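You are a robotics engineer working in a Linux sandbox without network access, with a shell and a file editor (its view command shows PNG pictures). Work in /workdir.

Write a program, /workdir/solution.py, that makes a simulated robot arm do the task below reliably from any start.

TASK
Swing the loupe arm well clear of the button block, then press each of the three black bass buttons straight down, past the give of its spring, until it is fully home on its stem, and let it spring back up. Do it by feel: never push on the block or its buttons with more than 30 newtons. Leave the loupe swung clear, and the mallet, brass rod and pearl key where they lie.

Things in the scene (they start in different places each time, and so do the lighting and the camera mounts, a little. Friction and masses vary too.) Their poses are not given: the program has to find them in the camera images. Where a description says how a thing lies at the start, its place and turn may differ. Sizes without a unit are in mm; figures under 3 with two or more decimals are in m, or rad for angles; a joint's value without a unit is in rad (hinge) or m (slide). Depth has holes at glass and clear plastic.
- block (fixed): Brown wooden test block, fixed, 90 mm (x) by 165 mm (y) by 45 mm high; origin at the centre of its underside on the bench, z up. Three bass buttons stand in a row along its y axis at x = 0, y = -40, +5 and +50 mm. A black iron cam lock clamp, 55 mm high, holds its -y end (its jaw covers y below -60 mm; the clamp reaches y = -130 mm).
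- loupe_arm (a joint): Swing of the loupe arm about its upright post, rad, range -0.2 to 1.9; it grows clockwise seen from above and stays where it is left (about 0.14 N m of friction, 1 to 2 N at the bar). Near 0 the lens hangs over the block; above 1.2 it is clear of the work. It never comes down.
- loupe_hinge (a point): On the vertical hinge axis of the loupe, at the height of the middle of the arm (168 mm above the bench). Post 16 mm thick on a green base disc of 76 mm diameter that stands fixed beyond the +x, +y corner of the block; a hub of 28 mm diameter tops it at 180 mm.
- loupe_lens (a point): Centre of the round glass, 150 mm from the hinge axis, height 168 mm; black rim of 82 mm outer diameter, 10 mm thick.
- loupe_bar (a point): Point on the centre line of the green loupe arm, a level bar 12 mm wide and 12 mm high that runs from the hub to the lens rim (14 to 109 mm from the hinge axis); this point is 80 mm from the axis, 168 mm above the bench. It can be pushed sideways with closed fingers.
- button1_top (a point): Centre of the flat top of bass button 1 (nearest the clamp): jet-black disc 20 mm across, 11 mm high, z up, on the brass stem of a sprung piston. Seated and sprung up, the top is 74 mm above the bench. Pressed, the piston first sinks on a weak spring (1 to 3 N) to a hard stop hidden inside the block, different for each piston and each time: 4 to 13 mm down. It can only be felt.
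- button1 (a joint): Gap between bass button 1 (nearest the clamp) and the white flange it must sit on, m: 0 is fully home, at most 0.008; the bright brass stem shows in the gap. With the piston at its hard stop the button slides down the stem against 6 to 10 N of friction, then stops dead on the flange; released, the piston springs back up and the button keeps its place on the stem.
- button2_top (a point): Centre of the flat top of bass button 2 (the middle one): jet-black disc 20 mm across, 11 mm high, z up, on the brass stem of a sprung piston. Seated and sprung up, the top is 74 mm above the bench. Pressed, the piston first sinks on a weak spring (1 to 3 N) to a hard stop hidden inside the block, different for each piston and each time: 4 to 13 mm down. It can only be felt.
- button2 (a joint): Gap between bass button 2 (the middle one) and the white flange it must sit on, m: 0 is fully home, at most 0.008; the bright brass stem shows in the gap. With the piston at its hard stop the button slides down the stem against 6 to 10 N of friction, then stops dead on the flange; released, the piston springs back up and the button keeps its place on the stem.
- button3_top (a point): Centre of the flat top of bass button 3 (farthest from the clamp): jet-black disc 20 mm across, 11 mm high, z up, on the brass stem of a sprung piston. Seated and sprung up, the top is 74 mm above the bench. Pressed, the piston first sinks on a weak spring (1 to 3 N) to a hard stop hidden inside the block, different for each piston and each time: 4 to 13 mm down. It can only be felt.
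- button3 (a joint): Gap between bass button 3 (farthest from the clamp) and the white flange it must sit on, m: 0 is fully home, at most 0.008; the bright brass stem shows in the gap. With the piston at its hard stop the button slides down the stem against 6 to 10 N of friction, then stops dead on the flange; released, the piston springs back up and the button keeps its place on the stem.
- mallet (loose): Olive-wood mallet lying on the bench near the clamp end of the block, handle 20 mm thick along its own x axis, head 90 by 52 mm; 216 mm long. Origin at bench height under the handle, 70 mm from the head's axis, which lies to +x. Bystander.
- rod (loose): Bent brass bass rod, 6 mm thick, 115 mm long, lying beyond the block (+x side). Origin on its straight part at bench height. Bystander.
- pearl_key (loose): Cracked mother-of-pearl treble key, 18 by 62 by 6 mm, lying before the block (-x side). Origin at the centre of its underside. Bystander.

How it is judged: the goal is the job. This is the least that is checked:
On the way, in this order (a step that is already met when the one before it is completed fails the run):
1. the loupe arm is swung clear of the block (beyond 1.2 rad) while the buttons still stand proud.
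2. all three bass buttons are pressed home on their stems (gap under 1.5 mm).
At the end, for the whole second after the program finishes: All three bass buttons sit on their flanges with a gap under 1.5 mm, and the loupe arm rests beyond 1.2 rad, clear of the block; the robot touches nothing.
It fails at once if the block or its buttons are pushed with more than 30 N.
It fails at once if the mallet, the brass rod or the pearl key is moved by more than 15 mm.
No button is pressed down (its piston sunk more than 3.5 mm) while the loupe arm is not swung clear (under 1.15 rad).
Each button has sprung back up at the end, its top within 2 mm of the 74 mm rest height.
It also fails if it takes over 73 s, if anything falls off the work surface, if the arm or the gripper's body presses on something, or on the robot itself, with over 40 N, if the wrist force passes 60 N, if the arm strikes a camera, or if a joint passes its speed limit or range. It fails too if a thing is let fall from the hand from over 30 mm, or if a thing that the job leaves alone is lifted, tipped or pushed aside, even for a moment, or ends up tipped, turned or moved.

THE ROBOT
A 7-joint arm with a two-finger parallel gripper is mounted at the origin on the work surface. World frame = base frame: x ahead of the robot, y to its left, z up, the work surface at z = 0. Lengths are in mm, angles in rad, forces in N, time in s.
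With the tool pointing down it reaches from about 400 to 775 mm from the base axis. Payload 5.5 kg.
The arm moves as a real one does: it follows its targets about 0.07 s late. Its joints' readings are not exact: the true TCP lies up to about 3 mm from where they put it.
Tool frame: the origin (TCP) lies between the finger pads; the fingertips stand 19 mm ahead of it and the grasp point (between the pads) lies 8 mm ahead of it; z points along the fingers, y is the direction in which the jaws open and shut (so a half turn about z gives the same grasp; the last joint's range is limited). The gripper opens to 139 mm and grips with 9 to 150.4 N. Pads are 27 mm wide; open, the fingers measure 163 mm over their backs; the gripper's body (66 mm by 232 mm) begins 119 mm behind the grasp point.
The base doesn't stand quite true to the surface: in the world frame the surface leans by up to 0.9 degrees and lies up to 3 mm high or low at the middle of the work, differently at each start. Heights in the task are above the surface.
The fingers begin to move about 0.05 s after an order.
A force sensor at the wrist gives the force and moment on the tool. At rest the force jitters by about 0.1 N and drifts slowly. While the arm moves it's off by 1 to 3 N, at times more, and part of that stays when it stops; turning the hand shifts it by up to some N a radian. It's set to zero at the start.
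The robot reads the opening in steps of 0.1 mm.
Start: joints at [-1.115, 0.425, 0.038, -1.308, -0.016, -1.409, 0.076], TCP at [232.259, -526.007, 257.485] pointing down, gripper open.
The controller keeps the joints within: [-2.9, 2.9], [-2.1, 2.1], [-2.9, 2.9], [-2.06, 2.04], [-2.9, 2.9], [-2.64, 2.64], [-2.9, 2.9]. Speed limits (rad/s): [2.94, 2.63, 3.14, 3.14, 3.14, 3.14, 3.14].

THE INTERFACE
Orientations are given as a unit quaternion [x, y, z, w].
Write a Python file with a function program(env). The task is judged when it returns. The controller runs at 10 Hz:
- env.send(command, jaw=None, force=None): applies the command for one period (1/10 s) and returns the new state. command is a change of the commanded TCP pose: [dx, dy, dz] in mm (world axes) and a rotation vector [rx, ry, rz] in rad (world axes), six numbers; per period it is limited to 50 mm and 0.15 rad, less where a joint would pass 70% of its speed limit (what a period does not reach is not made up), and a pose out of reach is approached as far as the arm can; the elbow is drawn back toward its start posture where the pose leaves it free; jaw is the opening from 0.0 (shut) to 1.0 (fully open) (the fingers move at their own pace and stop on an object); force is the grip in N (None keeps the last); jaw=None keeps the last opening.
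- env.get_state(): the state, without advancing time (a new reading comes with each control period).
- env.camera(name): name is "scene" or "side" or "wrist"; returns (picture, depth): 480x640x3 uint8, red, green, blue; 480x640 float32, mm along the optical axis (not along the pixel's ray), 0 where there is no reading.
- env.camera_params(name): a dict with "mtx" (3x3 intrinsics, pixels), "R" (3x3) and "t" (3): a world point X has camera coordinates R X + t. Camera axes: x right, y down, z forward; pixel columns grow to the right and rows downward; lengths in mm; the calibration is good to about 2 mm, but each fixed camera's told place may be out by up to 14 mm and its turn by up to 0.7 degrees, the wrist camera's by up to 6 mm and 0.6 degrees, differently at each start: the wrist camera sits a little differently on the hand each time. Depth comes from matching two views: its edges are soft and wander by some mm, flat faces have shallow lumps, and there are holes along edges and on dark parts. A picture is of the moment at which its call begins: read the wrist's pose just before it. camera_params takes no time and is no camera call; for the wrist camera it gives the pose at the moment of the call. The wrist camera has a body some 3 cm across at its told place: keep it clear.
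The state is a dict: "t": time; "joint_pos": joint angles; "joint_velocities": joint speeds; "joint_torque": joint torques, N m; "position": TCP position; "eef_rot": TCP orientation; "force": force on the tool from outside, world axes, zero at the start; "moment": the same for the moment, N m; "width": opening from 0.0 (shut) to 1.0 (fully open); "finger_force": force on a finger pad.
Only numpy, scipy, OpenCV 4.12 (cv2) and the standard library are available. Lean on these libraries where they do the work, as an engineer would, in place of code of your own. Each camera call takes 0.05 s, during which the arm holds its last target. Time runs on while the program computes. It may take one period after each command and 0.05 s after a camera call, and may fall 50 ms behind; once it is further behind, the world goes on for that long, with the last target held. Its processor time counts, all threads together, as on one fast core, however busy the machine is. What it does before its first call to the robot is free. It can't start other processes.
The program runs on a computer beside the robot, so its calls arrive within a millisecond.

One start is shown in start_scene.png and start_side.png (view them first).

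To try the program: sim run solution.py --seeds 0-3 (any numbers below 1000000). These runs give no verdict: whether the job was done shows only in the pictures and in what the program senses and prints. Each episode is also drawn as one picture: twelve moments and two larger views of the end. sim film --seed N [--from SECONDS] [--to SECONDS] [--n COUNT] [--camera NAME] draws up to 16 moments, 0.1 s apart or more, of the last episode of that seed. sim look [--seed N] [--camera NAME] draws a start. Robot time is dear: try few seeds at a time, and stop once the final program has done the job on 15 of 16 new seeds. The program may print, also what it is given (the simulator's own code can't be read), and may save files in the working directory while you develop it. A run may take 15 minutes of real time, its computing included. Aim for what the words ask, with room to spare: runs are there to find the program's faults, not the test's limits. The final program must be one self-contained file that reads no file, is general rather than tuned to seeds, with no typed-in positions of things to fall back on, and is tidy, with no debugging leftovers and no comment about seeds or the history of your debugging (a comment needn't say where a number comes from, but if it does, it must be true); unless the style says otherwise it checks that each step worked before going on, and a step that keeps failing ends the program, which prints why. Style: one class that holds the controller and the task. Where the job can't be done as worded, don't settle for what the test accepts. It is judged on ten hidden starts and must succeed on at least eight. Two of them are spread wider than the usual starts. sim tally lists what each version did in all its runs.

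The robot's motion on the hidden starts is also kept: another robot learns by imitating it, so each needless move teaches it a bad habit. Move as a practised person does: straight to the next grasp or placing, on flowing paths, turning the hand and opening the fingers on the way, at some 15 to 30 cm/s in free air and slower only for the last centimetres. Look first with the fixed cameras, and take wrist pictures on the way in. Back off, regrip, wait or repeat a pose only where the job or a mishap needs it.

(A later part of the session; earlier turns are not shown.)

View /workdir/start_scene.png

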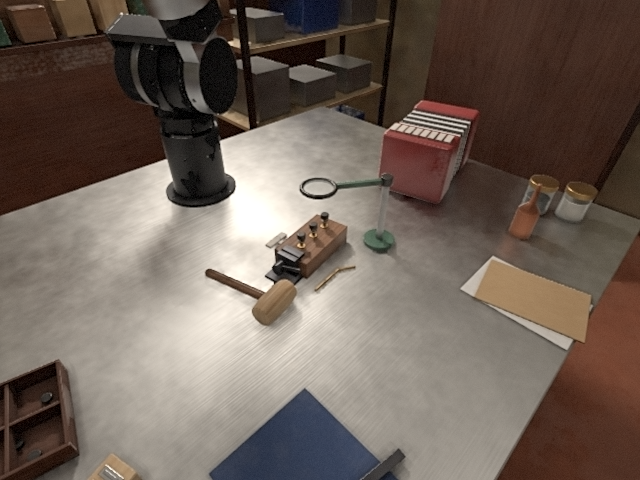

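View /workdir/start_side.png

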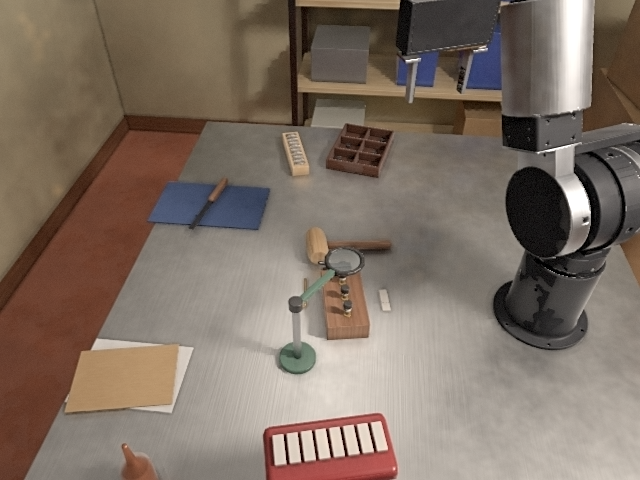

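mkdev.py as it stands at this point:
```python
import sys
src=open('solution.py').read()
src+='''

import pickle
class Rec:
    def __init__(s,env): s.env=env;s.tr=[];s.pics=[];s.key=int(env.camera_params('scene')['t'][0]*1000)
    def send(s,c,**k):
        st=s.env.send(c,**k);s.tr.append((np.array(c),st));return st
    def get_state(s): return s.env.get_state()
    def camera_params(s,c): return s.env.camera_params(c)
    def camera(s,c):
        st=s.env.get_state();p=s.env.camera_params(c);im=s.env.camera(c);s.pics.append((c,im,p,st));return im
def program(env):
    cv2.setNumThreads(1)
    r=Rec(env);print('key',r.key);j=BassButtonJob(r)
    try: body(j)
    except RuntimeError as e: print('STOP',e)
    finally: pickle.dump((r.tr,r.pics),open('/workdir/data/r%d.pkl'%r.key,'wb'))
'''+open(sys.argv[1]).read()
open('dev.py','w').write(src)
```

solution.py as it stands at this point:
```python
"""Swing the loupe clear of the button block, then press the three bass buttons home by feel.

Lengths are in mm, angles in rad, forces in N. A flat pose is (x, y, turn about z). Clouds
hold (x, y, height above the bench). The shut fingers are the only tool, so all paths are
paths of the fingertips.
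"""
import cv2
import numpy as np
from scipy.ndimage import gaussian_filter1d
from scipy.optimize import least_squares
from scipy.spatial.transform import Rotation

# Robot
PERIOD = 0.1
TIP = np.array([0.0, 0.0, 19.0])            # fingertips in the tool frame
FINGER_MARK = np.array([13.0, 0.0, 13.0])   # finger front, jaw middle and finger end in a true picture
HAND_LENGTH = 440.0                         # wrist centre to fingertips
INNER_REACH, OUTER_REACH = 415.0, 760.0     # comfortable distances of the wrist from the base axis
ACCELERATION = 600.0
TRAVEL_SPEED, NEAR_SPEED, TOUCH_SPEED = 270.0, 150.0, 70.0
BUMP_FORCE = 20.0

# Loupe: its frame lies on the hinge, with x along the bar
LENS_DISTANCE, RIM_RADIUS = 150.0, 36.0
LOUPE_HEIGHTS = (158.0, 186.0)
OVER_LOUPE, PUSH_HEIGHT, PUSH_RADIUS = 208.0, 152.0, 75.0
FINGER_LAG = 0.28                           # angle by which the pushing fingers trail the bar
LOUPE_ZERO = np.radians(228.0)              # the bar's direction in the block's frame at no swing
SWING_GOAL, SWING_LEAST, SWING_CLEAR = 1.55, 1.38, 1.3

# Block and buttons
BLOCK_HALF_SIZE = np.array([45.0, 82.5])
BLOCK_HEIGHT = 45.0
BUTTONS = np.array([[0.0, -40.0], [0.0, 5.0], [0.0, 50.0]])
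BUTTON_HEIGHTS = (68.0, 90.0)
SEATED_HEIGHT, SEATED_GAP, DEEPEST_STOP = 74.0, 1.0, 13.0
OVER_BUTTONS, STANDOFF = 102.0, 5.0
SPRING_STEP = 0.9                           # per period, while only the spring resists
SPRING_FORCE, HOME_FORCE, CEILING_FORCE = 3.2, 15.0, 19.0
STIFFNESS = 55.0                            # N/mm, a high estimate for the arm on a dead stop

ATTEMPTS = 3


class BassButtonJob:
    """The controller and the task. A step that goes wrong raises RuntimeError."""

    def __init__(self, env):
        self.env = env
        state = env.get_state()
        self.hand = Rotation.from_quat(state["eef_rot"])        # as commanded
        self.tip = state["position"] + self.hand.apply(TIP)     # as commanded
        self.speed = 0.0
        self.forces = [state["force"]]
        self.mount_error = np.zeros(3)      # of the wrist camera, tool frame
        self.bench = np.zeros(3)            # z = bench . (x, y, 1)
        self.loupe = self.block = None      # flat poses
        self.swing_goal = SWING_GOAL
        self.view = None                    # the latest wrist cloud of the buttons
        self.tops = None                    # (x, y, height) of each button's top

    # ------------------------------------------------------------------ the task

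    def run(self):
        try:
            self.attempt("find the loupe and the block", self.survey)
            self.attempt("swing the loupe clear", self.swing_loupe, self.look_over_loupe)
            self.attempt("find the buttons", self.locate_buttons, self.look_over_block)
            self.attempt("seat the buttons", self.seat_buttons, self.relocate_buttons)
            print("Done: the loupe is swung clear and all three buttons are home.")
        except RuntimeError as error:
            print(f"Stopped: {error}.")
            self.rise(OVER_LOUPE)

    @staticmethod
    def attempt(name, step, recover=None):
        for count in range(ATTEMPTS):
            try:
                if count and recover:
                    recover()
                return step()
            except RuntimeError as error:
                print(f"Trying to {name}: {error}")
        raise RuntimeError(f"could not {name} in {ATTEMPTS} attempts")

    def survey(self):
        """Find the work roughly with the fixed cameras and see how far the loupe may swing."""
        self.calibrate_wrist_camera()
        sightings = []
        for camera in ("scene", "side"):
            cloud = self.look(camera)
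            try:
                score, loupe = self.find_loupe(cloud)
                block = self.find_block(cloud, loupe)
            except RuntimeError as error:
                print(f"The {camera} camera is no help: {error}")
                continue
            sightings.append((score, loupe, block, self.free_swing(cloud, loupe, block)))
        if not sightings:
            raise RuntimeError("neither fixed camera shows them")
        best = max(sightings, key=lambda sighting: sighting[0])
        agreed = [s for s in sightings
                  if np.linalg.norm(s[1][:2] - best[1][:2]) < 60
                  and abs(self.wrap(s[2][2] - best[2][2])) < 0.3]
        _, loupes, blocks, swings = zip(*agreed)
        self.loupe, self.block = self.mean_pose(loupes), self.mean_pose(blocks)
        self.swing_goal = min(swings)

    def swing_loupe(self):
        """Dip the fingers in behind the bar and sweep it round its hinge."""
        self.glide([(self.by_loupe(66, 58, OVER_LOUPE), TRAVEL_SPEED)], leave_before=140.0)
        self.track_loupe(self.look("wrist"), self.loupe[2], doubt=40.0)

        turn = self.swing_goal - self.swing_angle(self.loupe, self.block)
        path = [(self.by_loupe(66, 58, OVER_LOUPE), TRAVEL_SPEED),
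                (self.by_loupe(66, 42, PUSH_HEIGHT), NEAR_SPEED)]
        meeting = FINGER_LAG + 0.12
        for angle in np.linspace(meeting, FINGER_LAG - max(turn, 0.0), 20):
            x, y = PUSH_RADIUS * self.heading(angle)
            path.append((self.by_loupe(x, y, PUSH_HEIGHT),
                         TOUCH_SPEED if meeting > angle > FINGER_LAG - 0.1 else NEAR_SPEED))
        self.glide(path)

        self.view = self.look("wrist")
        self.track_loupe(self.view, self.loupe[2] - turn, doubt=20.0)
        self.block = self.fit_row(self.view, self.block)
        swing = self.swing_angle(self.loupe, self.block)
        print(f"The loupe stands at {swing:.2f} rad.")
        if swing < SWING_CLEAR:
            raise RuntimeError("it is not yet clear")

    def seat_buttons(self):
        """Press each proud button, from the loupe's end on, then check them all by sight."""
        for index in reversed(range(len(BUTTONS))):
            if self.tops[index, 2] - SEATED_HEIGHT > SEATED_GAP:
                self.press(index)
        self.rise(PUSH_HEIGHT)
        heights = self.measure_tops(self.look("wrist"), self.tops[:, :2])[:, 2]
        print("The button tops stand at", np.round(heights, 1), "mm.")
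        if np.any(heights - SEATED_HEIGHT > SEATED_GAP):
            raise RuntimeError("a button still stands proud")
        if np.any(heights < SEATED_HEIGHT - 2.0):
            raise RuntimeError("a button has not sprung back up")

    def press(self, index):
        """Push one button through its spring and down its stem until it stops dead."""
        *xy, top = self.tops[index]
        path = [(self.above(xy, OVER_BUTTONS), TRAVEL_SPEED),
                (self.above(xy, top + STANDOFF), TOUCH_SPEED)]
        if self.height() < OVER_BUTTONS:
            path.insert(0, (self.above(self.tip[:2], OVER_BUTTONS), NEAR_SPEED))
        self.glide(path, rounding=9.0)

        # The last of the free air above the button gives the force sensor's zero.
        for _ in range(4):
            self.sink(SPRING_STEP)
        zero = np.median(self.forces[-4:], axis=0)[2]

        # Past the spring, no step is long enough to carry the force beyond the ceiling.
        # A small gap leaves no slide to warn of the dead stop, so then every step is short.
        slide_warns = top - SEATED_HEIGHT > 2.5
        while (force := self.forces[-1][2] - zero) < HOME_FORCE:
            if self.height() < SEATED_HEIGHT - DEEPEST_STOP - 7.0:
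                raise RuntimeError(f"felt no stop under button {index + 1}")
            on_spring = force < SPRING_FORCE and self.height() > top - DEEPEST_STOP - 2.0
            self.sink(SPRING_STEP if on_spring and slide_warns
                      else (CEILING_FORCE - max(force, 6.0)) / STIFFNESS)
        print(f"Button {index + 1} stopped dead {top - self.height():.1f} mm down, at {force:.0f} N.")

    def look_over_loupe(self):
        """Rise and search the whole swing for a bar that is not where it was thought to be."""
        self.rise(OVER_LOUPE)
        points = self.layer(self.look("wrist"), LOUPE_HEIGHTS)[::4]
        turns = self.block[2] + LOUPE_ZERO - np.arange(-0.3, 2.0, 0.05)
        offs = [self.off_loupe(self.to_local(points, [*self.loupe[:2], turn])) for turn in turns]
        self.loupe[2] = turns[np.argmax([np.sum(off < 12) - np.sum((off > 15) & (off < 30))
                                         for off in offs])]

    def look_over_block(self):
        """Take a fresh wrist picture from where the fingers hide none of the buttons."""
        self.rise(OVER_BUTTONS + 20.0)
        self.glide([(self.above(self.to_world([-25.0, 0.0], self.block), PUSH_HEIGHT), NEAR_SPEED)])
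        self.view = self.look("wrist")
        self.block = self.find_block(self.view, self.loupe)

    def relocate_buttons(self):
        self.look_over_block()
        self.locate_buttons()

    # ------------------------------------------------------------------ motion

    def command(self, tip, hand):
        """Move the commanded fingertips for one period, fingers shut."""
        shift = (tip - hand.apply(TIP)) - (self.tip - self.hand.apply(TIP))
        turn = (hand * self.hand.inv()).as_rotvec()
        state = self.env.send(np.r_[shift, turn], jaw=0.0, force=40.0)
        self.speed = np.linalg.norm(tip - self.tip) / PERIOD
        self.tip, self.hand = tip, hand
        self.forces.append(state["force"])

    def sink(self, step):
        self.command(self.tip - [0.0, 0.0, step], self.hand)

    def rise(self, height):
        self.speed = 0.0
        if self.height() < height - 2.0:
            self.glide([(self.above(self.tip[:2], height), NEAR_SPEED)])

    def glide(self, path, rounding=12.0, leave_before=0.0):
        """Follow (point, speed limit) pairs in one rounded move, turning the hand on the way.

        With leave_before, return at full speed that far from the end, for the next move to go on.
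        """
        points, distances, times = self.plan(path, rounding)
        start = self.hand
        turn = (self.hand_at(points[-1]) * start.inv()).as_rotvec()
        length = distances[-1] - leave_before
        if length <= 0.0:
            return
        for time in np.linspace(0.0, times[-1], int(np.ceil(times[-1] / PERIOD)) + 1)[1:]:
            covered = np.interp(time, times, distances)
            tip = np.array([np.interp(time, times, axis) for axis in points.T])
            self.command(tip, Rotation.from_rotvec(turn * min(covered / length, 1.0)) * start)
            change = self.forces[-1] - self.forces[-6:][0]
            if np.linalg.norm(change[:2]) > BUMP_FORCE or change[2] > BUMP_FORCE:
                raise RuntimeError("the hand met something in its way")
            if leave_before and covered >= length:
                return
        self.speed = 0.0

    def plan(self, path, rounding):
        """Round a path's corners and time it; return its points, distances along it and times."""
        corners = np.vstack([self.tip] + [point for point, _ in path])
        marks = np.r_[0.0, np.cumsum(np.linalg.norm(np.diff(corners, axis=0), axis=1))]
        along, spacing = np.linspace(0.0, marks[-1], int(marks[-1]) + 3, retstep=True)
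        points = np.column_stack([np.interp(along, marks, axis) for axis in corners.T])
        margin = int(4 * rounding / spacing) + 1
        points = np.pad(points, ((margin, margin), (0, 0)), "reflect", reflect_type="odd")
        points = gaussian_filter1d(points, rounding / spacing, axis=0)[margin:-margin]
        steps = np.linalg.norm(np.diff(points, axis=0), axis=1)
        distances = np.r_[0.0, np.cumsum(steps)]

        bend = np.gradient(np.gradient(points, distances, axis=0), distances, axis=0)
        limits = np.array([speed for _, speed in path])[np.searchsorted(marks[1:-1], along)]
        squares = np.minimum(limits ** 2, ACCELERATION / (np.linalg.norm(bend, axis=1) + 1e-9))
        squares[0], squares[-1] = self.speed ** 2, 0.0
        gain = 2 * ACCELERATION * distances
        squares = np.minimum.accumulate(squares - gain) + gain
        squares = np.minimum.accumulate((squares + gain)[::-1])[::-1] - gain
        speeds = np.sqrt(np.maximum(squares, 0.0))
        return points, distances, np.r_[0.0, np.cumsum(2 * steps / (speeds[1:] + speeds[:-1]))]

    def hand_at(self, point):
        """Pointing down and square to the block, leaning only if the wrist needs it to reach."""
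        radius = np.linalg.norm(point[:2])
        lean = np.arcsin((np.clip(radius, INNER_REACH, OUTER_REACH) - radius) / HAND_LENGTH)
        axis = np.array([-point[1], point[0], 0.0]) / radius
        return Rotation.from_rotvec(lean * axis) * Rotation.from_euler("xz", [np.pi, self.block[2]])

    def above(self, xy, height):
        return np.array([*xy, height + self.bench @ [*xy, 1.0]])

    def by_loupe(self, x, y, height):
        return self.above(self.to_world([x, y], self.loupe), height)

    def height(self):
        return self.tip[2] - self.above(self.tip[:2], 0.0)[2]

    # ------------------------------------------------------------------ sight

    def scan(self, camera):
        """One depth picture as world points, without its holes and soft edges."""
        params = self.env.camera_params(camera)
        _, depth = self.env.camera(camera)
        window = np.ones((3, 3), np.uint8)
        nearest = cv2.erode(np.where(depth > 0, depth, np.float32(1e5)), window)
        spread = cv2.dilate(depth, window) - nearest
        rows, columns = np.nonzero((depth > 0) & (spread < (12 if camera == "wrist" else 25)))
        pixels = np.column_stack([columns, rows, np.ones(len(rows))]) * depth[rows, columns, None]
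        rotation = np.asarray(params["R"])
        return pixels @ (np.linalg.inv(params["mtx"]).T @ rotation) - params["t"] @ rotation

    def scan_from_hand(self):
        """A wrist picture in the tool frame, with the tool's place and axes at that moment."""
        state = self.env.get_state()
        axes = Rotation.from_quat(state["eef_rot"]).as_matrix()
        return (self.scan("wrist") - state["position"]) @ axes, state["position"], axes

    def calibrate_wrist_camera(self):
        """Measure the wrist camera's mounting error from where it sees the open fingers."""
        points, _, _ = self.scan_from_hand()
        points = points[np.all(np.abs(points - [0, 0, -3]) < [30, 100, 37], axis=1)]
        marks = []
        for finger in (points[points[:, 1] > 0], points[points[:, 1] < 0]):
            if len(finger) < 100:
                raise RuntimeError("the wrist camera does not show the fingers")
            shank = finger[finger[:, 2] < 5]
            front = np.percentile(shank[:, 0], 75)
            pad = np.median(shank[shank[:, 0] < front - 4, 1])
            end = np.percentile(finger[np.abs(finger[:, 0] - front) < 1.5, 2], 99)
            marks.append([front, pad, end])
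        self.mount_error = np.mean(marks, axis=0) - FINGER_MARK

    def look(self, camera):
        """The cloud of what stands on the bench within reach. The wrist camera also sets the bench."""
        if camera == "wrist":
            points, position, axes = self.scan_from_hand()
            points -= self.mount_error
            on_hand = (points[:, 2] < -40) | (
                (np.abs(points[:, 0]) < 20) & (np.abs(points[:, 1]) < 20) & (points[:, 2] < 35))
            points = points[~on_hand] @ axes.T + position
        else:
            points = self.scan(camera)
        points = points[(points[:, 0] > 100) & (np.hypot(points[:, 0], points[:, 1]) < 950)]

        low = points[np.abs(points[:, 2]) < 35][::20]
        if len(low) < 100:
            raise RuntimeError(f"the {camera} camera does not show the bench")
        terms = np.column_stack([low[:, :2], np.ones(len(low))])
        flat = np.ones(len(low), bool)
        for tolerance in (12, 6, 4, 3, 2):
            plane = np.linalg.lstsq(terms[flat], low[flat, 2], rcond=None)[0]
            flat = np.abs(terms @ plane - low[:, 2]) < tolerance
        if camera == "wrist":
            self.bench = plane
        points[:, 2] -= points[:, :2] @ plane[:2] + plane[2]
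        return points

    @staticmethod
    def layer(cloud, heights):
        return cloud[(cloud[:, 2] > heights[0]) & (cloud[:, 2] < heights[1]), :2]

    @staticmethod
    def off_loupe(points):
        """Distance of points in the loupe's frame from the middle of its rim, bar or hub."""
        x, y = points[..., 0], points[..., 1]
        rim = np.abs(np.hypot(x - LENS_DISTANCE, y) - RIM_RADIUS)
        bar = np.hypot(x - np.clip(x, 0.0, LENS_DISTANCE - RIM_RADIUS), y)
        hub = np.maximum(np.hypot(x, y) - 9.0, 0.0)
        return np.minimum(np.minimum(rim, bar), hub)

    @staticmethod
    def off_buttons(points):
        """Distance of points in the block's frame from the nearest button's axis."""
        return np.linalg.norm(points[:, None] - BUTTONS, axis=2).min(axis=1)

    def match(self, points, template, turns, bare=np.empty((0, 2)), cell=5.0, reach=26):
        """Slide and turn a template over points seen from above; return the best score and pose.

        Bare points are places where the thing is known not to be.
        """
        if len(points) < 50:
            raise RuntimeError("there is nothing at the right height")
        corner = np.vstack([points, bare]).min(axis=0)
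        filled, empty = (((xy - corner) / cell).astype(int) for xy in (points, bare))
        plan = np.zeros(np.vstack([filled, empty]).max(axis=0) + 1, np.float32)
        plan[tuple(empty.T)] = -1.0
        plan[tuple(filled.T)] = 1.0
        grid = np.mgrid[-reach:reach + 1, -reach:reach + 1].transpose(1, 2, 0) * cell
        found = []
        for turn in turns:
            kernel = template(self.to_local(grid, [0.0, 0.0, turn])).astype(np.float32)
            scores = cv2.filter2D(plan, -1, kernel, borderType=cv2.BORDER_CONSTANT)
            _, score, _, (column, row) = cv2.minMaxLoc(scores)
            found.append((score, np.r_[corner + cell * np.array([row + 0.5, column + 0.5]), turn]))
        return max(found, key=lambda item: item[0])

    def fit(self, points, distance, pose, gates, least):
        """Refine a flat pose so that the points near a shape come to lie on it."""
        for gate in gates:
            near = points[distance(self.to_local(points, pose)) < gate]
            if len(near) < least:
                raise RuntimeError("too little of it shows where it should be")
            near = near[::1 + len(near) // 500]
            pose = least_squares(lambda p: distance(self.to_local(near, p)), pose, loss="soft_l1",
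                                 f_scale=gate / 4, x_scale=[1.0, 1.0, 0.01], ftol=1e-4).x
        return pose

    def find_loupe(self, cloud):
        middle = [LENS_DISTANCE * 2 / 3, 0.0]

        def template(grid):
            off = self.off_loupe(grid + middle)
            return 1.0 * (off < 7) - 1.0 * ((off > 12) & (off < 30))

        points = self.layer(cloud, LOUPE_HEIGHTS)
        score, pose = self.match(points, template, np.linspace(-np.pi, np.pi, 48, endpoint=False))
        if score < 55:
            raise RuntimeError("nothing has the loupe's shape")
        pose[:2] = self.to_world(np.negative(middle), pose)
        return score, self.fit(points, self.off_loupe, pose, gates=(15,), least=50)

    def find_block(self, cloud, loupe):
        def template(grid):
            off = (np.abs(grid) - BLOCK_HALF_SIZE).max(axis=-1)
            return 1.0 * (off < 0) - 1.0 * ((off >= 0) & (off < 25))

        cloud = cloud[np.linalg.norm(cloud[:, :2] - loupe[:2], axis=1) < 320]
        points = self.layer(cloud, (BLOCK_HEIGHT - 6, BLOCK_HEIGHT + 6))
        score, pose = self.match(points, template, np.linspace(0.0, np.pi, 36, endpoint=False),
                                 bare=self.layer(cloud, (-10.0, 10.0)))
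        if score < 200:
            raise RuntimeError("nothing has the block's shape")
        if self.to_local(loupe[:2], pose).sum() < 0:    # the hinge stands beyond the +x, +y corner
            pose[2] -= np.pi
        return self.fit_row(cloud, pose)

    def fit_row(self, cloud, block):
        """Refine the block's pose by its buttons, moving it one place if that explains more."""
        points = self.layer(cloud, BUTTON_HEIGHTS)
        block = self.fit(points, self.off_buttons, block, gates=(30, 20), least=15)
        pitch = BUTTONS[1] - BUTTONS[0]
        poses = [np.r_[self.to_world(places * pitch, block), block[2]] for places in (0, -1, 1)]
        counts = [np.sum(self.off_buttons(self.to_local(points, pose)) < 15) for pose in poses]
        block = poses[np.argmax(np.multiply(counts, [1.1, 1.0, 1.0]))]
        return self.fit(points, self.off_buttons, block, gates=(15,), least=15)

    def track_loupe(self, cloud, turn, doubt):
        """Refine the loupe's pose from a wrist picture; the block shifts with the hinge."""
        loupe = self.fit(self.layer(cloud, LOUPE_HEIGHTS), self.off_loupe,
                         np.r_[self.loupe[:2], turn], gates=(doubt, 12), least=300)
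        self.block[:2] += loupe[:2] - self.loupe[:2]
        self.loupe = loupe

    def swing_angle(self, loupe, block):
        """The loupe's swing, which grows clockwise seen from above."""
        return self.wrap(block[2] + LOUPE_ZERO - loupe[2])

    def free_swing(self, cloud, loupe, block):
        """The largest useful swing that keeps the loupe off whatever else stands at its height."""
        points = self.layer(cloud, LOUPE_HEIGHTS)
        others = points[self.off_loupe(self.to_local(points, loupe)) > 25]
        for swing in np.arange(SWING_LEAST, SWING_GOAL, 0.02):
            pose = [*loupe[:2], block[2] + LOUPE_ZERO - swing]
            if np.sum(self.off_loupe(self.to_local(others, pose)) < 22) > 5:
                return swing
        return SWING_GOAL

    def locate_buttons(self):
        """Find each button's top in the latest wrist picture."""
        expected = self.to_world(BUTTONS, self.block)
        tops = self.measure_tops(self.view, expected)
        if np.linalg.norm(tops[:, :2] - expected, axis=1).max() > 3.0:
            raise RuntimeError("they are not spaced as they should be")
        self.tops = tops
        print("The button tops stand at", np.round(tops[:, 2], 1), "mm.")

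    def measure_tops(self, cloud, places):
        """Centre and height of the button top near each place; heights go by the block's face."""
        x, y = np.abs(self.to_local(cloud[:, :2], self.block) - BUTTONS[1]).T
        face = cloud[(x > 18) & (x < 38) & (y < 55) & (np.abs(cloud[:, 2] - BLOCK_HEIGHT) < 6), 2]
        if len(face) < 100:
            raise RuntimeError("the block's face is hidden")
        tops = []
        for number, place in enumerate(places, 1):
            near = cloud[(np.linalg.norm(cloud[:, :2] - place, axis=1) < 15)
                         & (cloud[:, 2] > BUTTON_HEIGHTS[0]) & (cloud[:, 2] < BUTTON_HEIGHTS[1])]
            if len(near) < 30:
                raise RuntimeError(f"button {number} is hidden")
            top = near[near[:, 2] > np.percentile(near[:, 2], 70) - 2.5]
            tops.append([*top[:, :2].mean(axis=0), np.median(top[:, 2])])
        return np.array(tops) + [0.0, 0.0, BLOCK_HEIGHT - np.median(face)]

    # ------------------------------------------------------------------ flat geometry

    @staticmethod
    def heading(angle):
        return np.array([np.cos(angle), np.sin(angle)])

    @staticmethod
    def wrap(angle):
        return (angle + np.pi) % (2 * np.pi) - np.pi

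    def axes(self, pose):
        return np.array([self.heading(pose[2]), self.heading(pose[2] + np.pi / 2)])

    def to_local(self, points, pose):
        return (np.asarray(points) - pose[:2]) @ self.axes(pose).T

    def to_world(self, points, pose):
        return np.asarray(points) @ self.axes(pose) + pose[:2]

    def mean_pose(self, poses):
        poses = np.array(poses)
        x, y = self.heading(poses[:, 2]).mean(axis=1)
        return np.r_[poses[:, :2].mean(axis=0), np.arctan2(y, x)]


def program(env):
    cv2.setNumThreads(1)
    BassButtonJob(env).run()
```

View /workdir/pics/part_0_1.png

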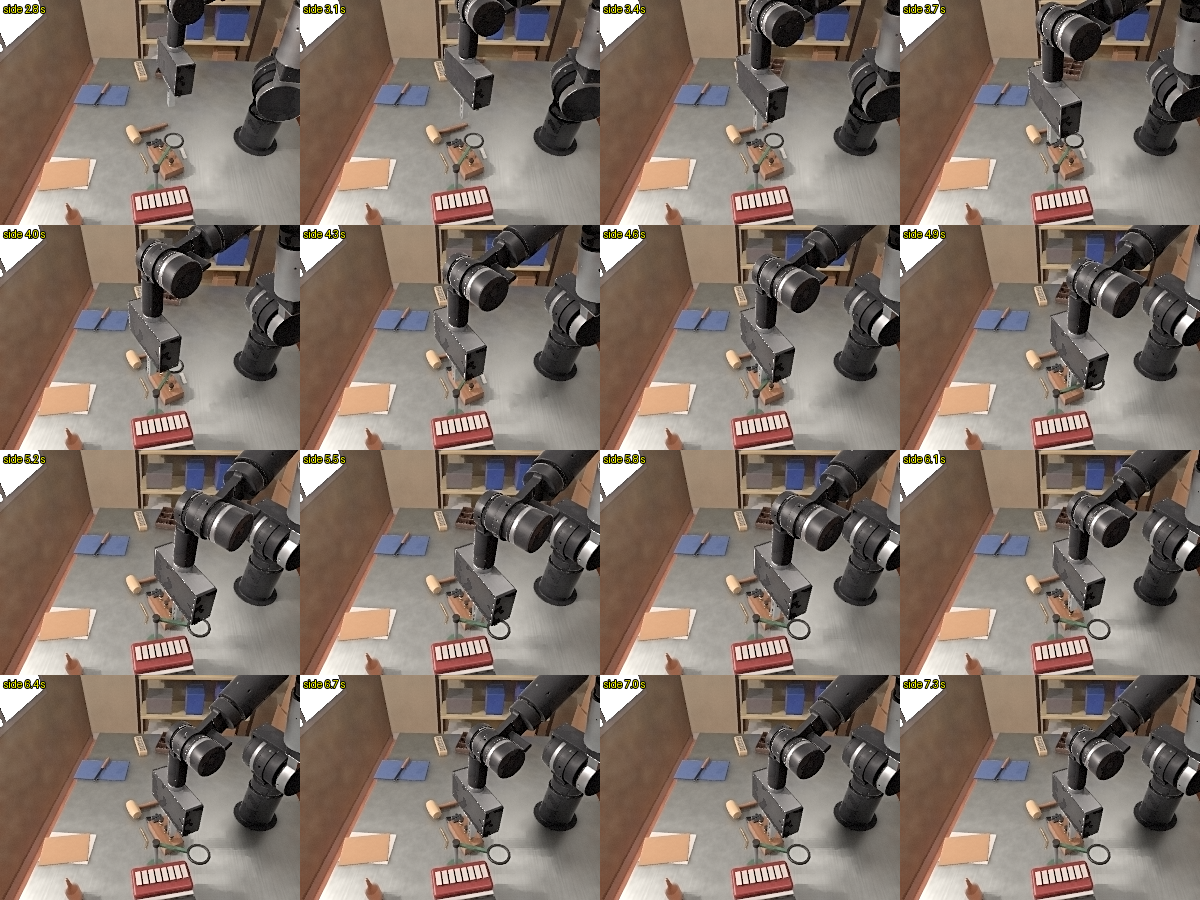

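```bash
cd /workdir; cat > body_fault.py <<'E'
def body(j):
    global INNER_REACH
    INNER_REACH=470.
    n={'s':0,'p':0,'l':0}
    sw,pr,lb,sk=j.swing_loupe,j.press,j.locate_buttons,j.sink
    def swing():
        n['s']+=1;j.swing_goal=.8 if n['s']==1 else 1.55
        if n['s']==1:
            a=j.loupe[2]
            try: sw()
            finally: j.loupe[2]=a      # forget where the bar went
        else: sw()
    def loc():
        n['l']+=1
        if n['l']==1: j.block[:2]+=[10,30];raise RuntimeError('injected')
        lb()
    class Early(Exception):pass
    def press(i):
        n['p']+=1;c=[0]
        def sink(d):
            sk(d);c[0]+=j.forces[-1][2]>5
            if n['p']==2 and c[0]>16:raise Early
        j.sink=sink
        try:pr(i)
        except Early:print('  broke off')
    j.swing_loupe,j.press,j.locate_buttons=swing,press,loc
    j.run();print(j.hand.apply([0,0,1]),j.tip)
E
python3 mkdev.py body_fault.py; sim run dev.py --seeds 5
```

```text
seed 5: ran (29.6 s, 0.3 s of it while the program computed)
  peaks (forces smoothed over 0.04 s; joint_speed as a share of its limit): {'wrist_N': 16.96, 'joint_speed': 0.17}
  printed:
    key -342816
    The loupe stands at 0.72 rad.
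    Trying to swing the loupe clear: it is not yet clear
    The loupe stands at 1.62 rad.
    Trying to find the buttons: injected
    The button tops stand at [79.7 80.5 78.3] mm.
    Button 3 stopped dead 17.7 mm down, at 17 N.
      broke off
    Button 1 stopped dead 17.3 mm down, at 16 N.
    The button tops stand at [73.8 76.7 73.9] mm.
    Trying to seat the buttons: a button still stands proud
    The button tops stand at [74.  76.8 74. ] mm.
    Button 2 stopped dead 8.9 mm down, at 15 N.
    The button tops stand at [74.2 74.  73.9] mm.
    Done: the loupe is swung clear and all three buttons are home.
    [-3.11605327e-02  1.09290579e-04 -9.99514387e-01] [456.28647479  -1.60035174 151.24541618]
seed 5 drawn, picture: /workdir/pics/film_21_5.png
1 run
```

```bash
cd /workdir; sed -n 1,200p solution.py; awk 'length>100{print FILENAME": "FNR}' solution.py; python3 -m pyflakes solution.py 2>&1 | head
```

```text
"""Swing the loupe clear of the button block, then press the three bass buttons home by feel.

Lengths are in mm, angles in rad, forces in N. A flat pose is (x, y, turn about z). Clouds
hold (x, y, height above the bench). The shut fingers are the only tool, so all paths are
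paths of the fingertips.
"""
import cv2
import numpy as np
from scipy.ndimage import gaussian_filter1d
from scipy.optimize import least_squares
from scipy.spatial.transform import Rotation

# Robot
PERIOD = 0.1
TIP = np.array([0.0, 0.0, 19.0])            # fingertips in the tool frame
FINGER_MARK = np.array([13.0, 0.0, 13.0])   # finger front, jaw middle and finger end in a true picture
HAND_LENGTH = 440.0                         # wrist centre to fingertips
INNER_REACH, OUTER_REACH = 415.0, 760.0     # comfortable distances of the wrist from the base axis
ACCELERATION = 600.0
TRAVEL_SPEED, NEAR_SPEED, TOUCH_SPEED = 270.0, 150.0, 70.0
BUMP_FORCE = 20.0

# Loupe: its frame lies on the hinge, with x along the bar
LENS_DISTANCE, RIM_RADIUS = 150.0, 36.0
LOUPE_HEIGHTS = (158.0, 186.0)
OVER_LOUPE, PUSH_HEIGHT, PUSH_RADIUS = 208.0, 152.0, 75.0
FINGER_LAG = 0.28                           # angle by which the pushing fingers trail the bar
LOUPE_ZERO = np.radians(228.0)              # the bar's direction in the block's frame at no swing
SWING_GOAL, SWING_LEAST, SWING_CLEAR = 1.55, 1.38, 1.3

# Block and buttons
BLOCK_HALF_SIZE = np.array([45.0, 82.5])
BLOCK_HEIGHT = 45.0
BUTTONS = np.array([[0.0, -40.0], [0.0, 5.0], [0.0, 50.0]])
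BUTTON_HEIGHTS = (68.0, 90.0)
SEATED_HEIGHT, SEATED_GAP, DEEPEST_STOP = 74.0, 1.0, 13.0
OVER_BUTTONS, STANDOFF = 102.0, 5.0
SPRING_STEP = 0.9                           # per period, while only the spring resists
SPRING_FORCE, HOME_FORCE, CEILING_FORCE = 3.2, 15.0, 19.0
STIFFNESS = 55.0                            # N/mm, a high estimate for the arm on a dead stop

ATTEMPTS = 3


class BassButtonJob:
    """The controller and the task. A step that goes wrong raises RuntimeError."""

    def __init__(self, env):
        self.env = env
        state = env.get_state()
        self.hand = Rotation.from_quat(state["eef_rot"])        # as commanded
        self.tip = state["position"] + self.hand.apply(TIP)     # as commanded
        self.speed = 0.0
        self.forces = [state["force"]]
        self.mount_error = np.zeros(3)      # of the wrist camera, tool frame
        self.bench = np.zeros(3)            # z = bench . (x, y, 1)
        self.loupe = self.block = None      # flat poses
        self.swing_goal = SWING_GOAL
        self.view = None                    # the latest wrist cloud of the buttons
        self.tops = None                    # (x, y, height) of each button's top

    # ------------------------------------------------------------------ the task

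    def run(self):
        try:
            self.attempt("find the loupe and the block", self.survey)
            self.attempt("swing the loupe clear", self.swing_loupe, self.look_over_loupe)
            self.attempt("find the buttons", self.locate_buttons, self.look_over_block)
            self.attempt("seat the buttons", self.seat_buttons, self.relocate_buttons)
            print("Done: the loupe is swung clear and all three buttons are home.")
        except RuntimeError as error:
            print(f"Stopped: {error}.")
            self.rise(OVER_LOUPE)

    @staticmethod
    def attempt(name, step, recover=None):
        for count in range(ATTEMPTS):
            try:
                if count and recover:
                    recover()
                return step()
            except RuntimeError as error:
                print(f"Trying to {name}: {error}")
        raise RuntimeError(f"could not {name} in {ATTEMPTS} attempts")

    def survey(self):
        """Find the work roughly with the fixed cameras and see how far the loupe may swing."""
        self.calibrate_wrist_camera()
        sightings = []
        for camera in ("scene", "side"):
            cloud = self.look(camera)
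            try:
                score, loupe = self.find_loupe(cloud)
                block = self.find_block(cloud, loupe)
            except RuntimeError as error:
                print(f"The {camera} camera is no help: {error}")
                continue
            sightings.append((score, loupe, block, self.free_swing(cloud, loupe, block)))
        if not sightings:
            raise RuntimeError("neither fixed camera shows them")
        best = max(sightings, key=lambda sighting: sighting[0])
        agreed = [s for s in sightings
                  if np.linalg.norm(s[1][:2] - best[1][:2]) < 60
                  and abs(self.wrap(s[2][2] - best[2][2])) < 0.3]
        _, loupes, blocks, swings = zip(*agreed)
        self.loupe, self.block = self.mean_pose(loupes), self.mean_pose(blocks)
        self.swing_goal = min(swings)

    def swing_loupe(self):
        """Dip the fingers in behind the bar and sweep it round its hinge."""
        self.glide([(self.by_loupe(66, 58, OVER_LOUPE), TRAVEL_SPEED)], leave_before=140.0)
        self.track_loupe(self.look("wrist"), self.loupe[2], doubt=40.0)

        turn = self.swing_goal - self.swing_angle(self.loupe, self.block)
        path = [(self.by_loupe(66, 58, OVER_LOUPE), TRAVEL_SPEED),
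                (self.by_loupe(66, 42, PUSH_HEIGHT), NEAR_SPEED)]
        meeting = FINGER_LAG + 0.12
        for angle in np.linspace(meeting, FINGER_LAG - max(turn, 0.0), 20):
            x, y = PUSH_RADIUS * self.heading(angle)
            path.append((self.by_loupe(x, y, PUSH_HEIGHT),
                         TOUCH_SPEED if meeting > angle > FINGER_LAG - 0.1 else NEAR_SPEED))
        self.glide(path)

        self.view = self.look("wrist")
        self.track_loupe(self.view, self.loupe[2] - turn, doubt=20.0)
        self.block = self.fit_row(self.view, self.block)
        swing = self.swing_angle(self.loupe, self.block)
        print(f"The loupe stands at {swing:.2f} rad.")
        if swing < SWING_CLEAR:
            raise RuntimeError("it is not yet clear")

    def seat_buttons(self):
        """Press each proud button, from the loupe's end on, then check them all by sight."""
        for index in reversed(range(len(BUTTONS))):
            if self.tops[index, 2] - SEATED_HEIGHT > SEATED_GAP:
                self.press(index)
        self.rise(PUSH_HEIGHT)
        heights = self.measure_tops(self.look("wrist"), self.tops[:, :2])[:, 2]
        print("The button tops stand at", np.round(heights, 1), "mm.")
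        if np.any(heights - SEATED_HEIGHT > SEATED_GAP):
            raise RuntimeError("a button still stands proud")
        if np.any(heights < SEATED_HEIGHT - 2.0):
            raise RuntimeError("a button has not sprung back up")

    def press(self, index):
        """Push one button through its spring and down its stem until it stops dead."""
        *xy, top = self.tops[index]
        path = [(self.above(xy, OVER_BUTTONS), TRAVEL_SPEED),
                (self.above(xy, top + STANDOFF), TOUCH_SPEED)]
        if self.height() < OVER_BUTTONS:
            path.insert(0, (self.above(self.tip[:2], OVER_BUTTONS), NEAR_SPEED))
        self.glide(path, rounding=9.0)

        # The last of the free air above the button gives the force sensor's zero.
        for _ in range(4):
            self.sink(SPRING_STEP)
        zero = np.median(self.forces[-4:], axis=0)[2]

        # Past the spring, no step is long enough to carry the force beyond the ceiling.
        # A small gap leaves no slide to warn of the dead stop, so then every step is short.
        slide_warns = top - SEATED_HEIGHT > 2.5
        while (force := self.forces[-1][2] - zero) < HOME_FORCE:
            if self.height() < SEATED_HEIGHT - DEEPEST_STOP - 7.0:
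                raise RuntimeError(f"felt no stop under button {index + 1}")
            on_spring = force < SPRING_FORCE and self.height() > top - DEEPEST_STOP - 2.0
            self.sink(SPRING_STEP if on_spring and slide_warns
                      else (CEILING_FORCE - max(force, 6.0)) / STIFFNESS)
        print(f"Button {index + 1} stopped dead {top - self.height():.1f} mm down, at {force:.0f} N.")

    def look_over_loupe(self):
        """Rise and search the whole swing for a bar that is not where it was thought to be."""
        self.rise(OVER_LOUPE)
        points = self.layer(self.look("wrist"), LOUPE_HEIGHTS)[::4]
        turns = self.block[2] + LOUPE_ZERO - np.arange(-0.3, 2.0, 0.05)
        offs = [self.off_loupe(self.to_local(points, [*self.loupe[:2], turn])) for turn in turns]
        self.loupe[2] = turns[np.argmax([np.sum(off < 12) - np.sum((off > 15) & (off < 30))
                                         for off in offs])]

    def look_over_block(self):
        """Take a fresh wrist picture from where the fingers hide none of the buttons."""
        self.rise(OVER_BUTTONS + 20.0)
        self.glide([(self.above(self.to_world([-25.0, 0.0], self.block), PUSH_HEIGHT), NEAR_SPEED)])
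        self.view = self.look("wrist")
        self.block = self.find_block(self.view, self.loupe)

    def relocate_buttons(self):
        self.look_over_block()
        self.locate_buttons()

    # ------------------------------------------------------------------ motion

    def command(self, tip, hand):
        """Move the commanded fingertips for one period, fingers shut."""
        shift = (tip - hand.apply(TIP)) - (self.tip - self.hand.apply(TIP))
        turn = (hand * self.hand.inv()).as_rotvec()
        state = self.env.send(np.r_[shift, turn], jaw=0.0, force=40.0)
        self.speed = np.linalg.norm(tip - self.tip) / PERIOD
        self.tip, self.hand = tip, hand
        self.forces.append(state["force"])

solution.py: 16
solution.py: 168
solution.py: 305
```

```bash
cd /workdir; python3 - <<'E'
s=open('solution.py').read()
def rep(a,b,n=1):
    global s
    assert s.count(a)==n,a
    s=s.replace(a,b)
rep("# finger front, jaw middle and finger end in a true picture","# finger front, jaw middle, finger end, as truly seen")
rep("OVER_LOUPE, PUSH_HEIGHT, PUSH_RADIUS = 208.0, 152.0, 75.0\n","OVER_LOUPE, PUSH_HEIGHT, PUSH_RADIUS = 208.0, 152.0, 75.0\nDIP_START, DIP_END = (66.0, 58.0), (66.0, 42.0)     # behind the bar, between hub and rim\n")
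rep("self.by_loupe(66, 58, OVER_LOUPE)","self.by_loupe(DIP_START, OVER_LOUPE)",2)
rep("self.by_loupe(66, 42, PUSH_HEIGHT)","self.by_loupe(DIP_END, PUSH_HEIGHT)")
rep('''            x, y = PUSH_RADIUS * self.heading(angle)
            path.append((self.by_loupe(x, y, PUSH_HEIGHT),''','''            path.append((self.by_loupe(PUSH_RADIUS * self.heading(angle), PUSH_HEIGHT),''')
rep('''    def by_loupe(self, x, y, height):
        return self.above(self.to_world([x, y], self.loupe), height)''','''    def by_loupe(self, xy, height):
        return self.above(self.to_world(xy, self.loupe), height)''')
rep('''        print(f"Button {index + 1} stopped dead {top - self.height():.1f} mm down, at {force:.0f} N.")''','''        print(f"Button {index + 1} stopped dead {top - self.height():.1f} mm down ({force:.0f} N).")''')
rep('''"""The cloud of what stands on the bench within reach. The wrist camera also sets the bench."""''','''"""The cloud of all that is within reach. A wrist picture also updates the bench plane."""''')
open('solution.py','w').write(s)
E
awk 'length>100{print FILENAME": "FNR}' solution.py; sim run solution.py --seeds 1000-1003
```

```text
seed 1000: ran (21.58 s, 0.18 s of it while the program computed)
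  peaks (forces smoothed over 0.04 s; joint_speed as a share of its limit): {'wrist_N': 15.75, 'joint_speed': 0.2}
  printed:
    The loupe stands at 1.57 rad.
    The button tops stand at [77.6 78.5 78.9] mm.
    Button 3 stopped dead 14.4 mm down (15 N).
    Button 2 stopped dead 11.8 mm down (15 N).
    Button 1 stopped dead 15.7 mm down (16 N).
    The button tops stand at [74. 74. 74.] mm.
    Done: the loupe is swung clear and all three buttons are home.
seed 1001: ran (22.59 s, 0.19 s of it while the program computed)
  peaks (forces smoothed over 0.04 s; joint_speed as a share of its limit): {'wrist_N': 16.66, 'joint_speed': 0.15}
  printed:
    The loupe stands at 1.54 rad.
    The button tops stand at [80.5 78.6 78.7] mm.
    Button 3 stopped dead 16.5 mm down (16 N).
    Button 2 stopped dead 10.6 mm down (16 N).
    Button 1 stopped dead 11.1 mm down (16 N).
    The button tops stand at [74. 74. 74.] mm.
    Done: the loupe is swung clear and all three buttons are home.
seed 1002: ran (21.12 s, 0.22 s of it while the program computed)
  peaks (forces smoothed over 0.04 s; joint_speed as a share of its limit): {'wrist_N': 16.4, 'joint_speed': 0.17}
  printed:
    The loupe stands at 1.60 rad.
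    The button tops stand at [77.6 79.6 77.5] mm.
    Button 3 stopped dead 16.1 mm down (17 N).
    Button 2 stopped dead 15.4 mm down (16 N).
    Button 1 stopped dead 9.6 mm down (16 N).
    The button tops stand at [74.  74.1 73.9] mm.
    Done: the loupe is swung clear and all three buttons are home.
seed 1003: ran (23.13 s, 0.23 s of it while the program computed)
  peaks (forces smoothed over 0.04 s; joint_speed as a share of its limit): {'wrist_N': 16.3, 'joint_speed': 0.17}
  printed:
    The loupe stands at 1.58 rad.
    The button tops stand at [78.8 79.9 79. ] mm.
    Button 3 stopped dead 11.6 mm down (15 N).
    Button 2 stopped dead 19.3 mm down (16 N).
    Button 1 stopped dead 12.5 mm down (16 N).
    The button tops stand at [74.  74.1 73.9] mm.
    Done: the loupe is swung clear and all three buttons are home.
seed 1000 drawn, picture: /workdir/pics/film_25_1000.png
seed 1001 drawn, picture: /workdir/pics/film_25_1001.png
seed 1002 drawn, picture: /workdir/pics/film_25_1002.png
seed 1003 drawn, picture: /workdir/pics/film_25_1003.png
4 run
```

```bash
cd /workdir; sim run solution.py --seeds 1004-1009 | grep -v "printed"
```

View /workdir/pics/film_25_1002.png

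```text
seed 1004: ran (23.81 s, 0.21 s of it while the program computed)
  peaks (forces smoothed over 0.04 s; joint_speed as a share of its limit): {'wrist_N': 16.09, 'joint_speed': 0.14}
    The loupe stands at 1.56 rad.
    The button tops stand at [77.5 80.3 79.7] mm.
    Button 3 stopped dead 19.8 mm down (16 N).
    Button 2 stopped dead 18.0 mm down (16 N).
    Button 1 stopped dead 14.3 mm down (15 N).
    The button tops stand at [73.9 74.2 73.9] mm.
    Done: the loupe is swung clear and all three buttons are home.
seed 1005: ran (23.71 s, 0.21 s of it while the program computed)
  peaks (forces smoothed over 0.04 s; joint_speed as a share of its limit): {'wrist_N': 16.33, 'joint_speed': 0.15}
    The loupe stands at 1.60 rad.
    The button tops stand at [77.7 80.3 79.8] mm.
    Button 3 stopped dead 12.9 mm down (16 N).
    Button 2 stopped dead 12.7 mm down (16 N).
    Button 1 stopped dead 17.4 mm down (15 N).
    The button tops stand at [73.9 73.9 74. ] mm.
    Done: the loupe is swung clear and all three buttons are home.
seed 1006: ran (22.01 s, 0.21 s of it while the program computed)
  peaks (forces smoothed over 0.04 s; joint_speed as a share of its limit): {'wrist_N': 15.91, 'joint_speed': 0.19}
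    The loupe stands at 1.58 rad.
    The button tops stand at [79.2 78.4 77.8] mm.
    Button 3 stopped dead 13.2 mm down (15 N).
    Button 2 stopped dead 10.5 mm down (15 N).
    Button 1 stopped dead 12.0 mm down (16 N).
    The button tops stand at [74.1 74.  74.1] mm.
    Done: the loupe is swung clear and all three buttons are home.
seed 1007: ran (23.02 s, 0.22 s of it while the program computed)
  peaks (forces smoothed over 0.04 s; joint_speed as a share of its limit): {'wrist_N': 15.67, 'joint_speed': 0.18}
    The loupe stands at 1.57 rad.
    The button tops stand at [80.1 80.5 80.1] mm.
    Button 3 stopped dead 15.0 mm down (16 N).
    Button 2 stopped dead 12.4 mm down (16 N).
    Button 1 stopped dead 12.7 mm down (15 N).
    The button tops stand at [74.  74.1 73.9] mm.
    Done: the loupe is swung clear and all three buttons are home.
seed 1008: ran (21.48 s, 0.18 s of it while the program computed)
  peaks (forces smoothed over 0.04 s; joint_speed as a share of its limit): {'wrist_N': 16.62, 'joint_speed': 0.16}
    The loupe stands at 1.58 rad.
    The button tops stand at [78.8 78.3 77.7] mm.
    Button 3 stopped dead 12.3 mm down (16 N).
    Button 2 stopped dead 13.7 mm down (16 N).
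    Button 1 stopped dead 9.8 mm down (16 N).
    The button tops stand at [74.1 74.2 74.3] mm.
    Done: the loupe is swung clear and all three buttons are home.
seed 1009: ran (21.97 s, 0.17 s of it while the program computed)
  peaks (forces smoothed over 0.04 s; joint_speed as a share of its limit): {'wrist_N': 16.67, 'joint_speed': 0.15}
    The loupe stands at 1.57 rad.
    The button tops stand at [79.  80.7 78.5] mm.
    Button 3 stopped dead 8.5 mm down (16 N).
    Button 2 stopped dead 13.0 mm down (15 N).
    Button 1 stopped dead 14.4 mm down (16 N).
    The button tops stand at [73.9 74.  74.1] mm.
    Done: the loupe is swung clear and all three buttons are home.
seed 1004 drawn, picture: /workdir/pics/film_31_1004.png
seed 1005 drawn, picture: /workdir/pics/film_31_1005.png
seed 1006 drawn, picture: /workdir/pics/film_31_1006.png
seed 1007 drawn, picture: /workdir/pics/film_31_1007.png
seed 1008 drawn, picture: /workdir/pics/film_31_1008.png
seed 1009 drawn, picture: /workdir/pics/film_31_1009.png
6 run
```

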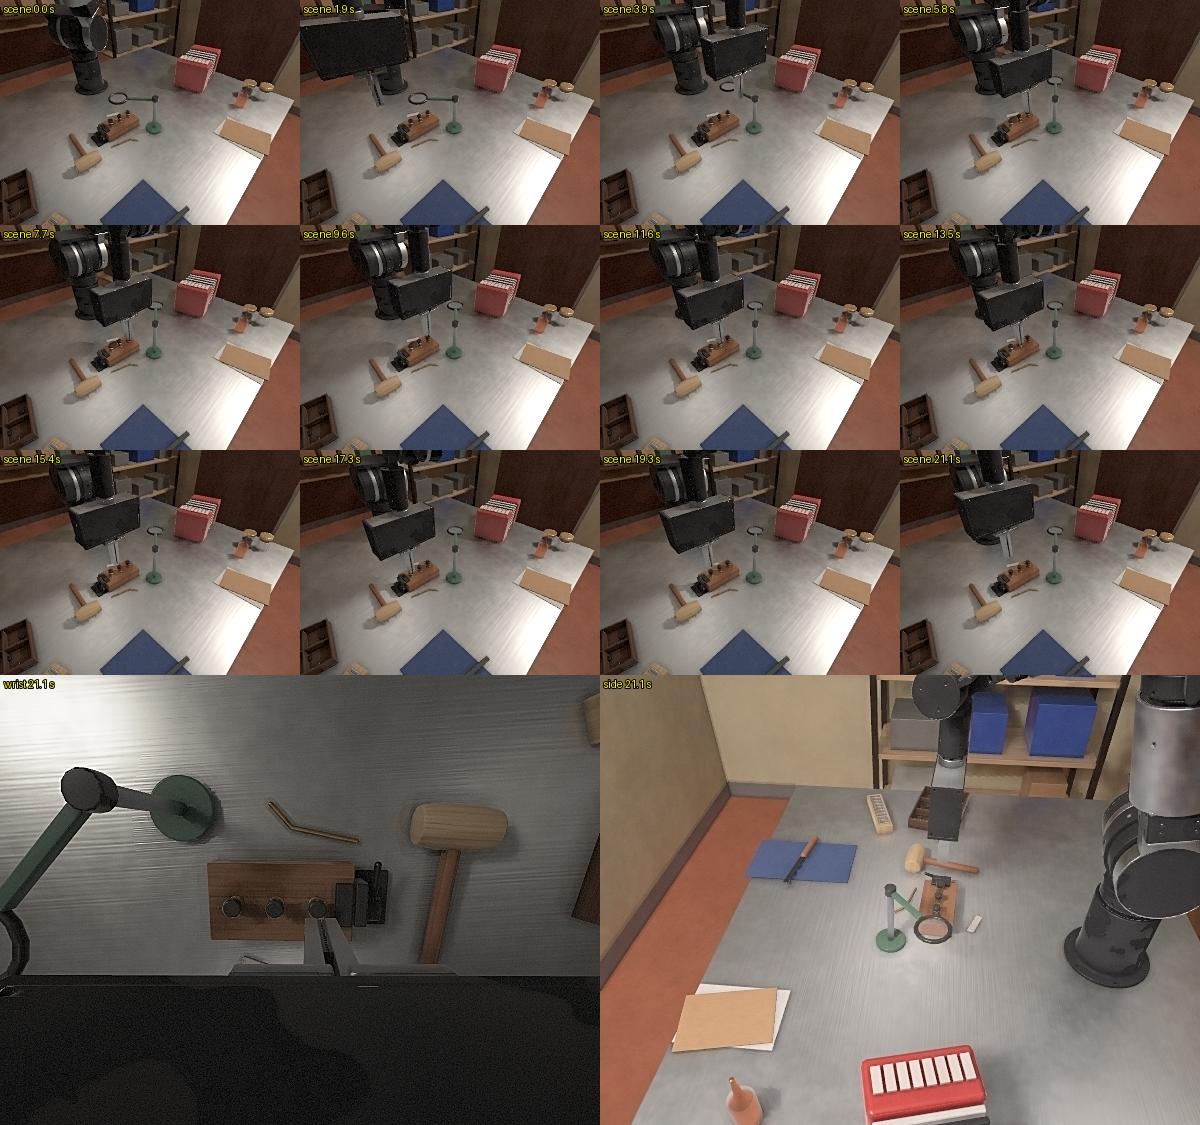

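```bash
cd /workdir; sim run solution.py --seeds 1010-1015 | grep -v "printed"; sim tally
```

```text
seed 1010: ran (22.09 s, 0.19 s of it while the program computed)
  peaks (forces smoothed over 0.04 s; joint_speed as a share of its limit): {'wrist_N': 16.6, 'joint_speed': 0.15}
    The loupe stands at 1.59 rad.
    The button tops stand at [78.7 78.6 78.4] mm.
    Button 3 stopped dead 16.7 mm down (16 N).
    Button 2 stopped dead 16.2 mm down (16 N).
    Button 1 stopped dead 9.3 mm down (16 N).
    The button tops stand at [73.7 73.9 73.9] mm.
    Done: the loupe is swung clear and all three buttons are home.
seed 1011: ran (22.5 s, 0.2 s of it while the program computed)
  peaks (forces smoothed over 0.04 s; joint_speed as a share of its limit): {'wrist_N': 16.72, 'joint_speed': 0.21}
    The loupe stands at 1.56 rad.
    The button tops stand at [78.9 79.6 77.8] mm.
    Button 3 stopped dead 11.6 mm down (16 N).
    Button 2 stopped dead 18.2 mm down (16 N).
    Button 1 stopped dead 12.4 mm down (15 N).
    The button tops stand at [74.1 73.9 73.9] mm.
    Done: the loupe is swung clear and all three buttons are home.
seed 1012: ran (22.57 s, 0.17 s of it while the program computed)
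  peaks (forces smoothed over 0.04 s; joint_speed as a share of its limit): {'wrist_N': 15.62, 'joint_speed': 0.18}
    The loupe stands at 1.58 rad.
    The button tops stand at [80.1 78.4 78.6] mm.
    Button 3 stopped dead 14.3 mm down (16 N).
    Button 2 stopped dead 11.5 mm down (15 N).
    Button 1 stopped dead 12.3 mm down (15 N).
    The button tops stand at [73.7 74.  73.8] mm.
    Done: the loupe is swung clear and all three buttons are home.
seed 1013: ran (25.4 s, 0.2 s of it while the program computed)
  peaks (forces smoothed over 0.04 s; joint_speed as a share of its limit): {'wrist_N': 16.75, 'joint_speed': 0.18}
    The loupe stands at 1.56 rad.
    The button tops stand at [80.4 81.  80.2] mm.
    Button 3 stopped dead 18.1 mm down (16 N).
    Button 2 stopped dead 15.6 mm down (16 N).
    Button 1 stopped dead 15.2 mm down (17 N).
    The button tops stand at [74.  74.  73.7] mm.
    Done: the loupe is swung clear and all three buttons are home.
seed 1014: ran (22.3 s, 0.2 s of it while the program computed)
  peaks (forces smoothed over 0.04 s; joint_speed as a share of its limit): {'wrist_N': 15.79, 'joint_speed': 0.15}
    The loupe stands at 1.59 rad.
    The button tops stand at [80.8 79.7 77.5] mm.
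    Button 3 stopped dead 13.0 mm down (15 N).
    Button 2 stopped dead 11.2 mm down (16 N).
    Button 1 stopped dead 15.7 mm down (15 N).
    The button tops stand at [74.2 74.1 74. ] mm.
    Done: the loupe is swung clear and all three buttons are home.
seed 1015: ran (22.67 s, 0.17 s of it while the program computed)
  peaks (forces smoothed over 0.04 s; joint_speed as a share of its limit): {'wrist_N': 16.63, 'joint_speed': 0.15}
    The loupe stands at 1.62 rad.
    The button tops stand at [80.9 78.6 79.6] mm.
    Button 3 stopped dead 9.6 mm down (16 N).
    Button 2 stopped dead 10.6 mm down (15 N).
    Button 1 stopped dead 16.8 mm down (16 N).
    The button tops stand at [73.8 73.9 73.9] mm.
    Done: the loupe is swung clear and all three buttons are home.
seed 1010 drawn, picture: /workdir/pics/film_37_1010.png
seed 1011 drawn, picture: /workdir/pics/film_37_1011.png
seed 1012 drawn, picture: /workdir/pics/film_37_1012.png
seed 1013 drawn, picture: /workdir/pics/film_37_1013.png
seed 1014 drawn, picture: /workdir/pics/film_37_1014.png
seed 1015 drawn, picture: /workdir/pics/film_37_1015.png
6 run
version 1, grab.py: 14 runs, on seeds 0-13; peak wrist force 0 N, highest fall 0 mm, largest shift of a thing to be left alone 0 mm
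version 2, exp1.py: 1 runs, on seeds 0; peak wrist force 23 N, highest fall 0 mm, largest shift of a thing to be left alone 0 mm
version 3, dev.py: 2 runs, on seeds 8,11; peak wrist force 16 N, highest fall 0 mm, largest shift of a thing to be left alone 0 mm
version 4, dev.py: 3 runs, on seeds 1-3; peak wrist force 17 N, highest fall 0 mm, largest shift of a thing to be left alone 0 mm
version 5, dev.py: 1 runs, on seeds 5; peak wrist force 17 N, highest fall 0 mm, largest shift of a thing to be left alone 0 mm
version 6, solution.py as it stands: 16 runs, on seeds 1000-1015; peak wrist force 17 N, highest fall 0 mm, largest shift of a thing to be left alone 0 mm
```

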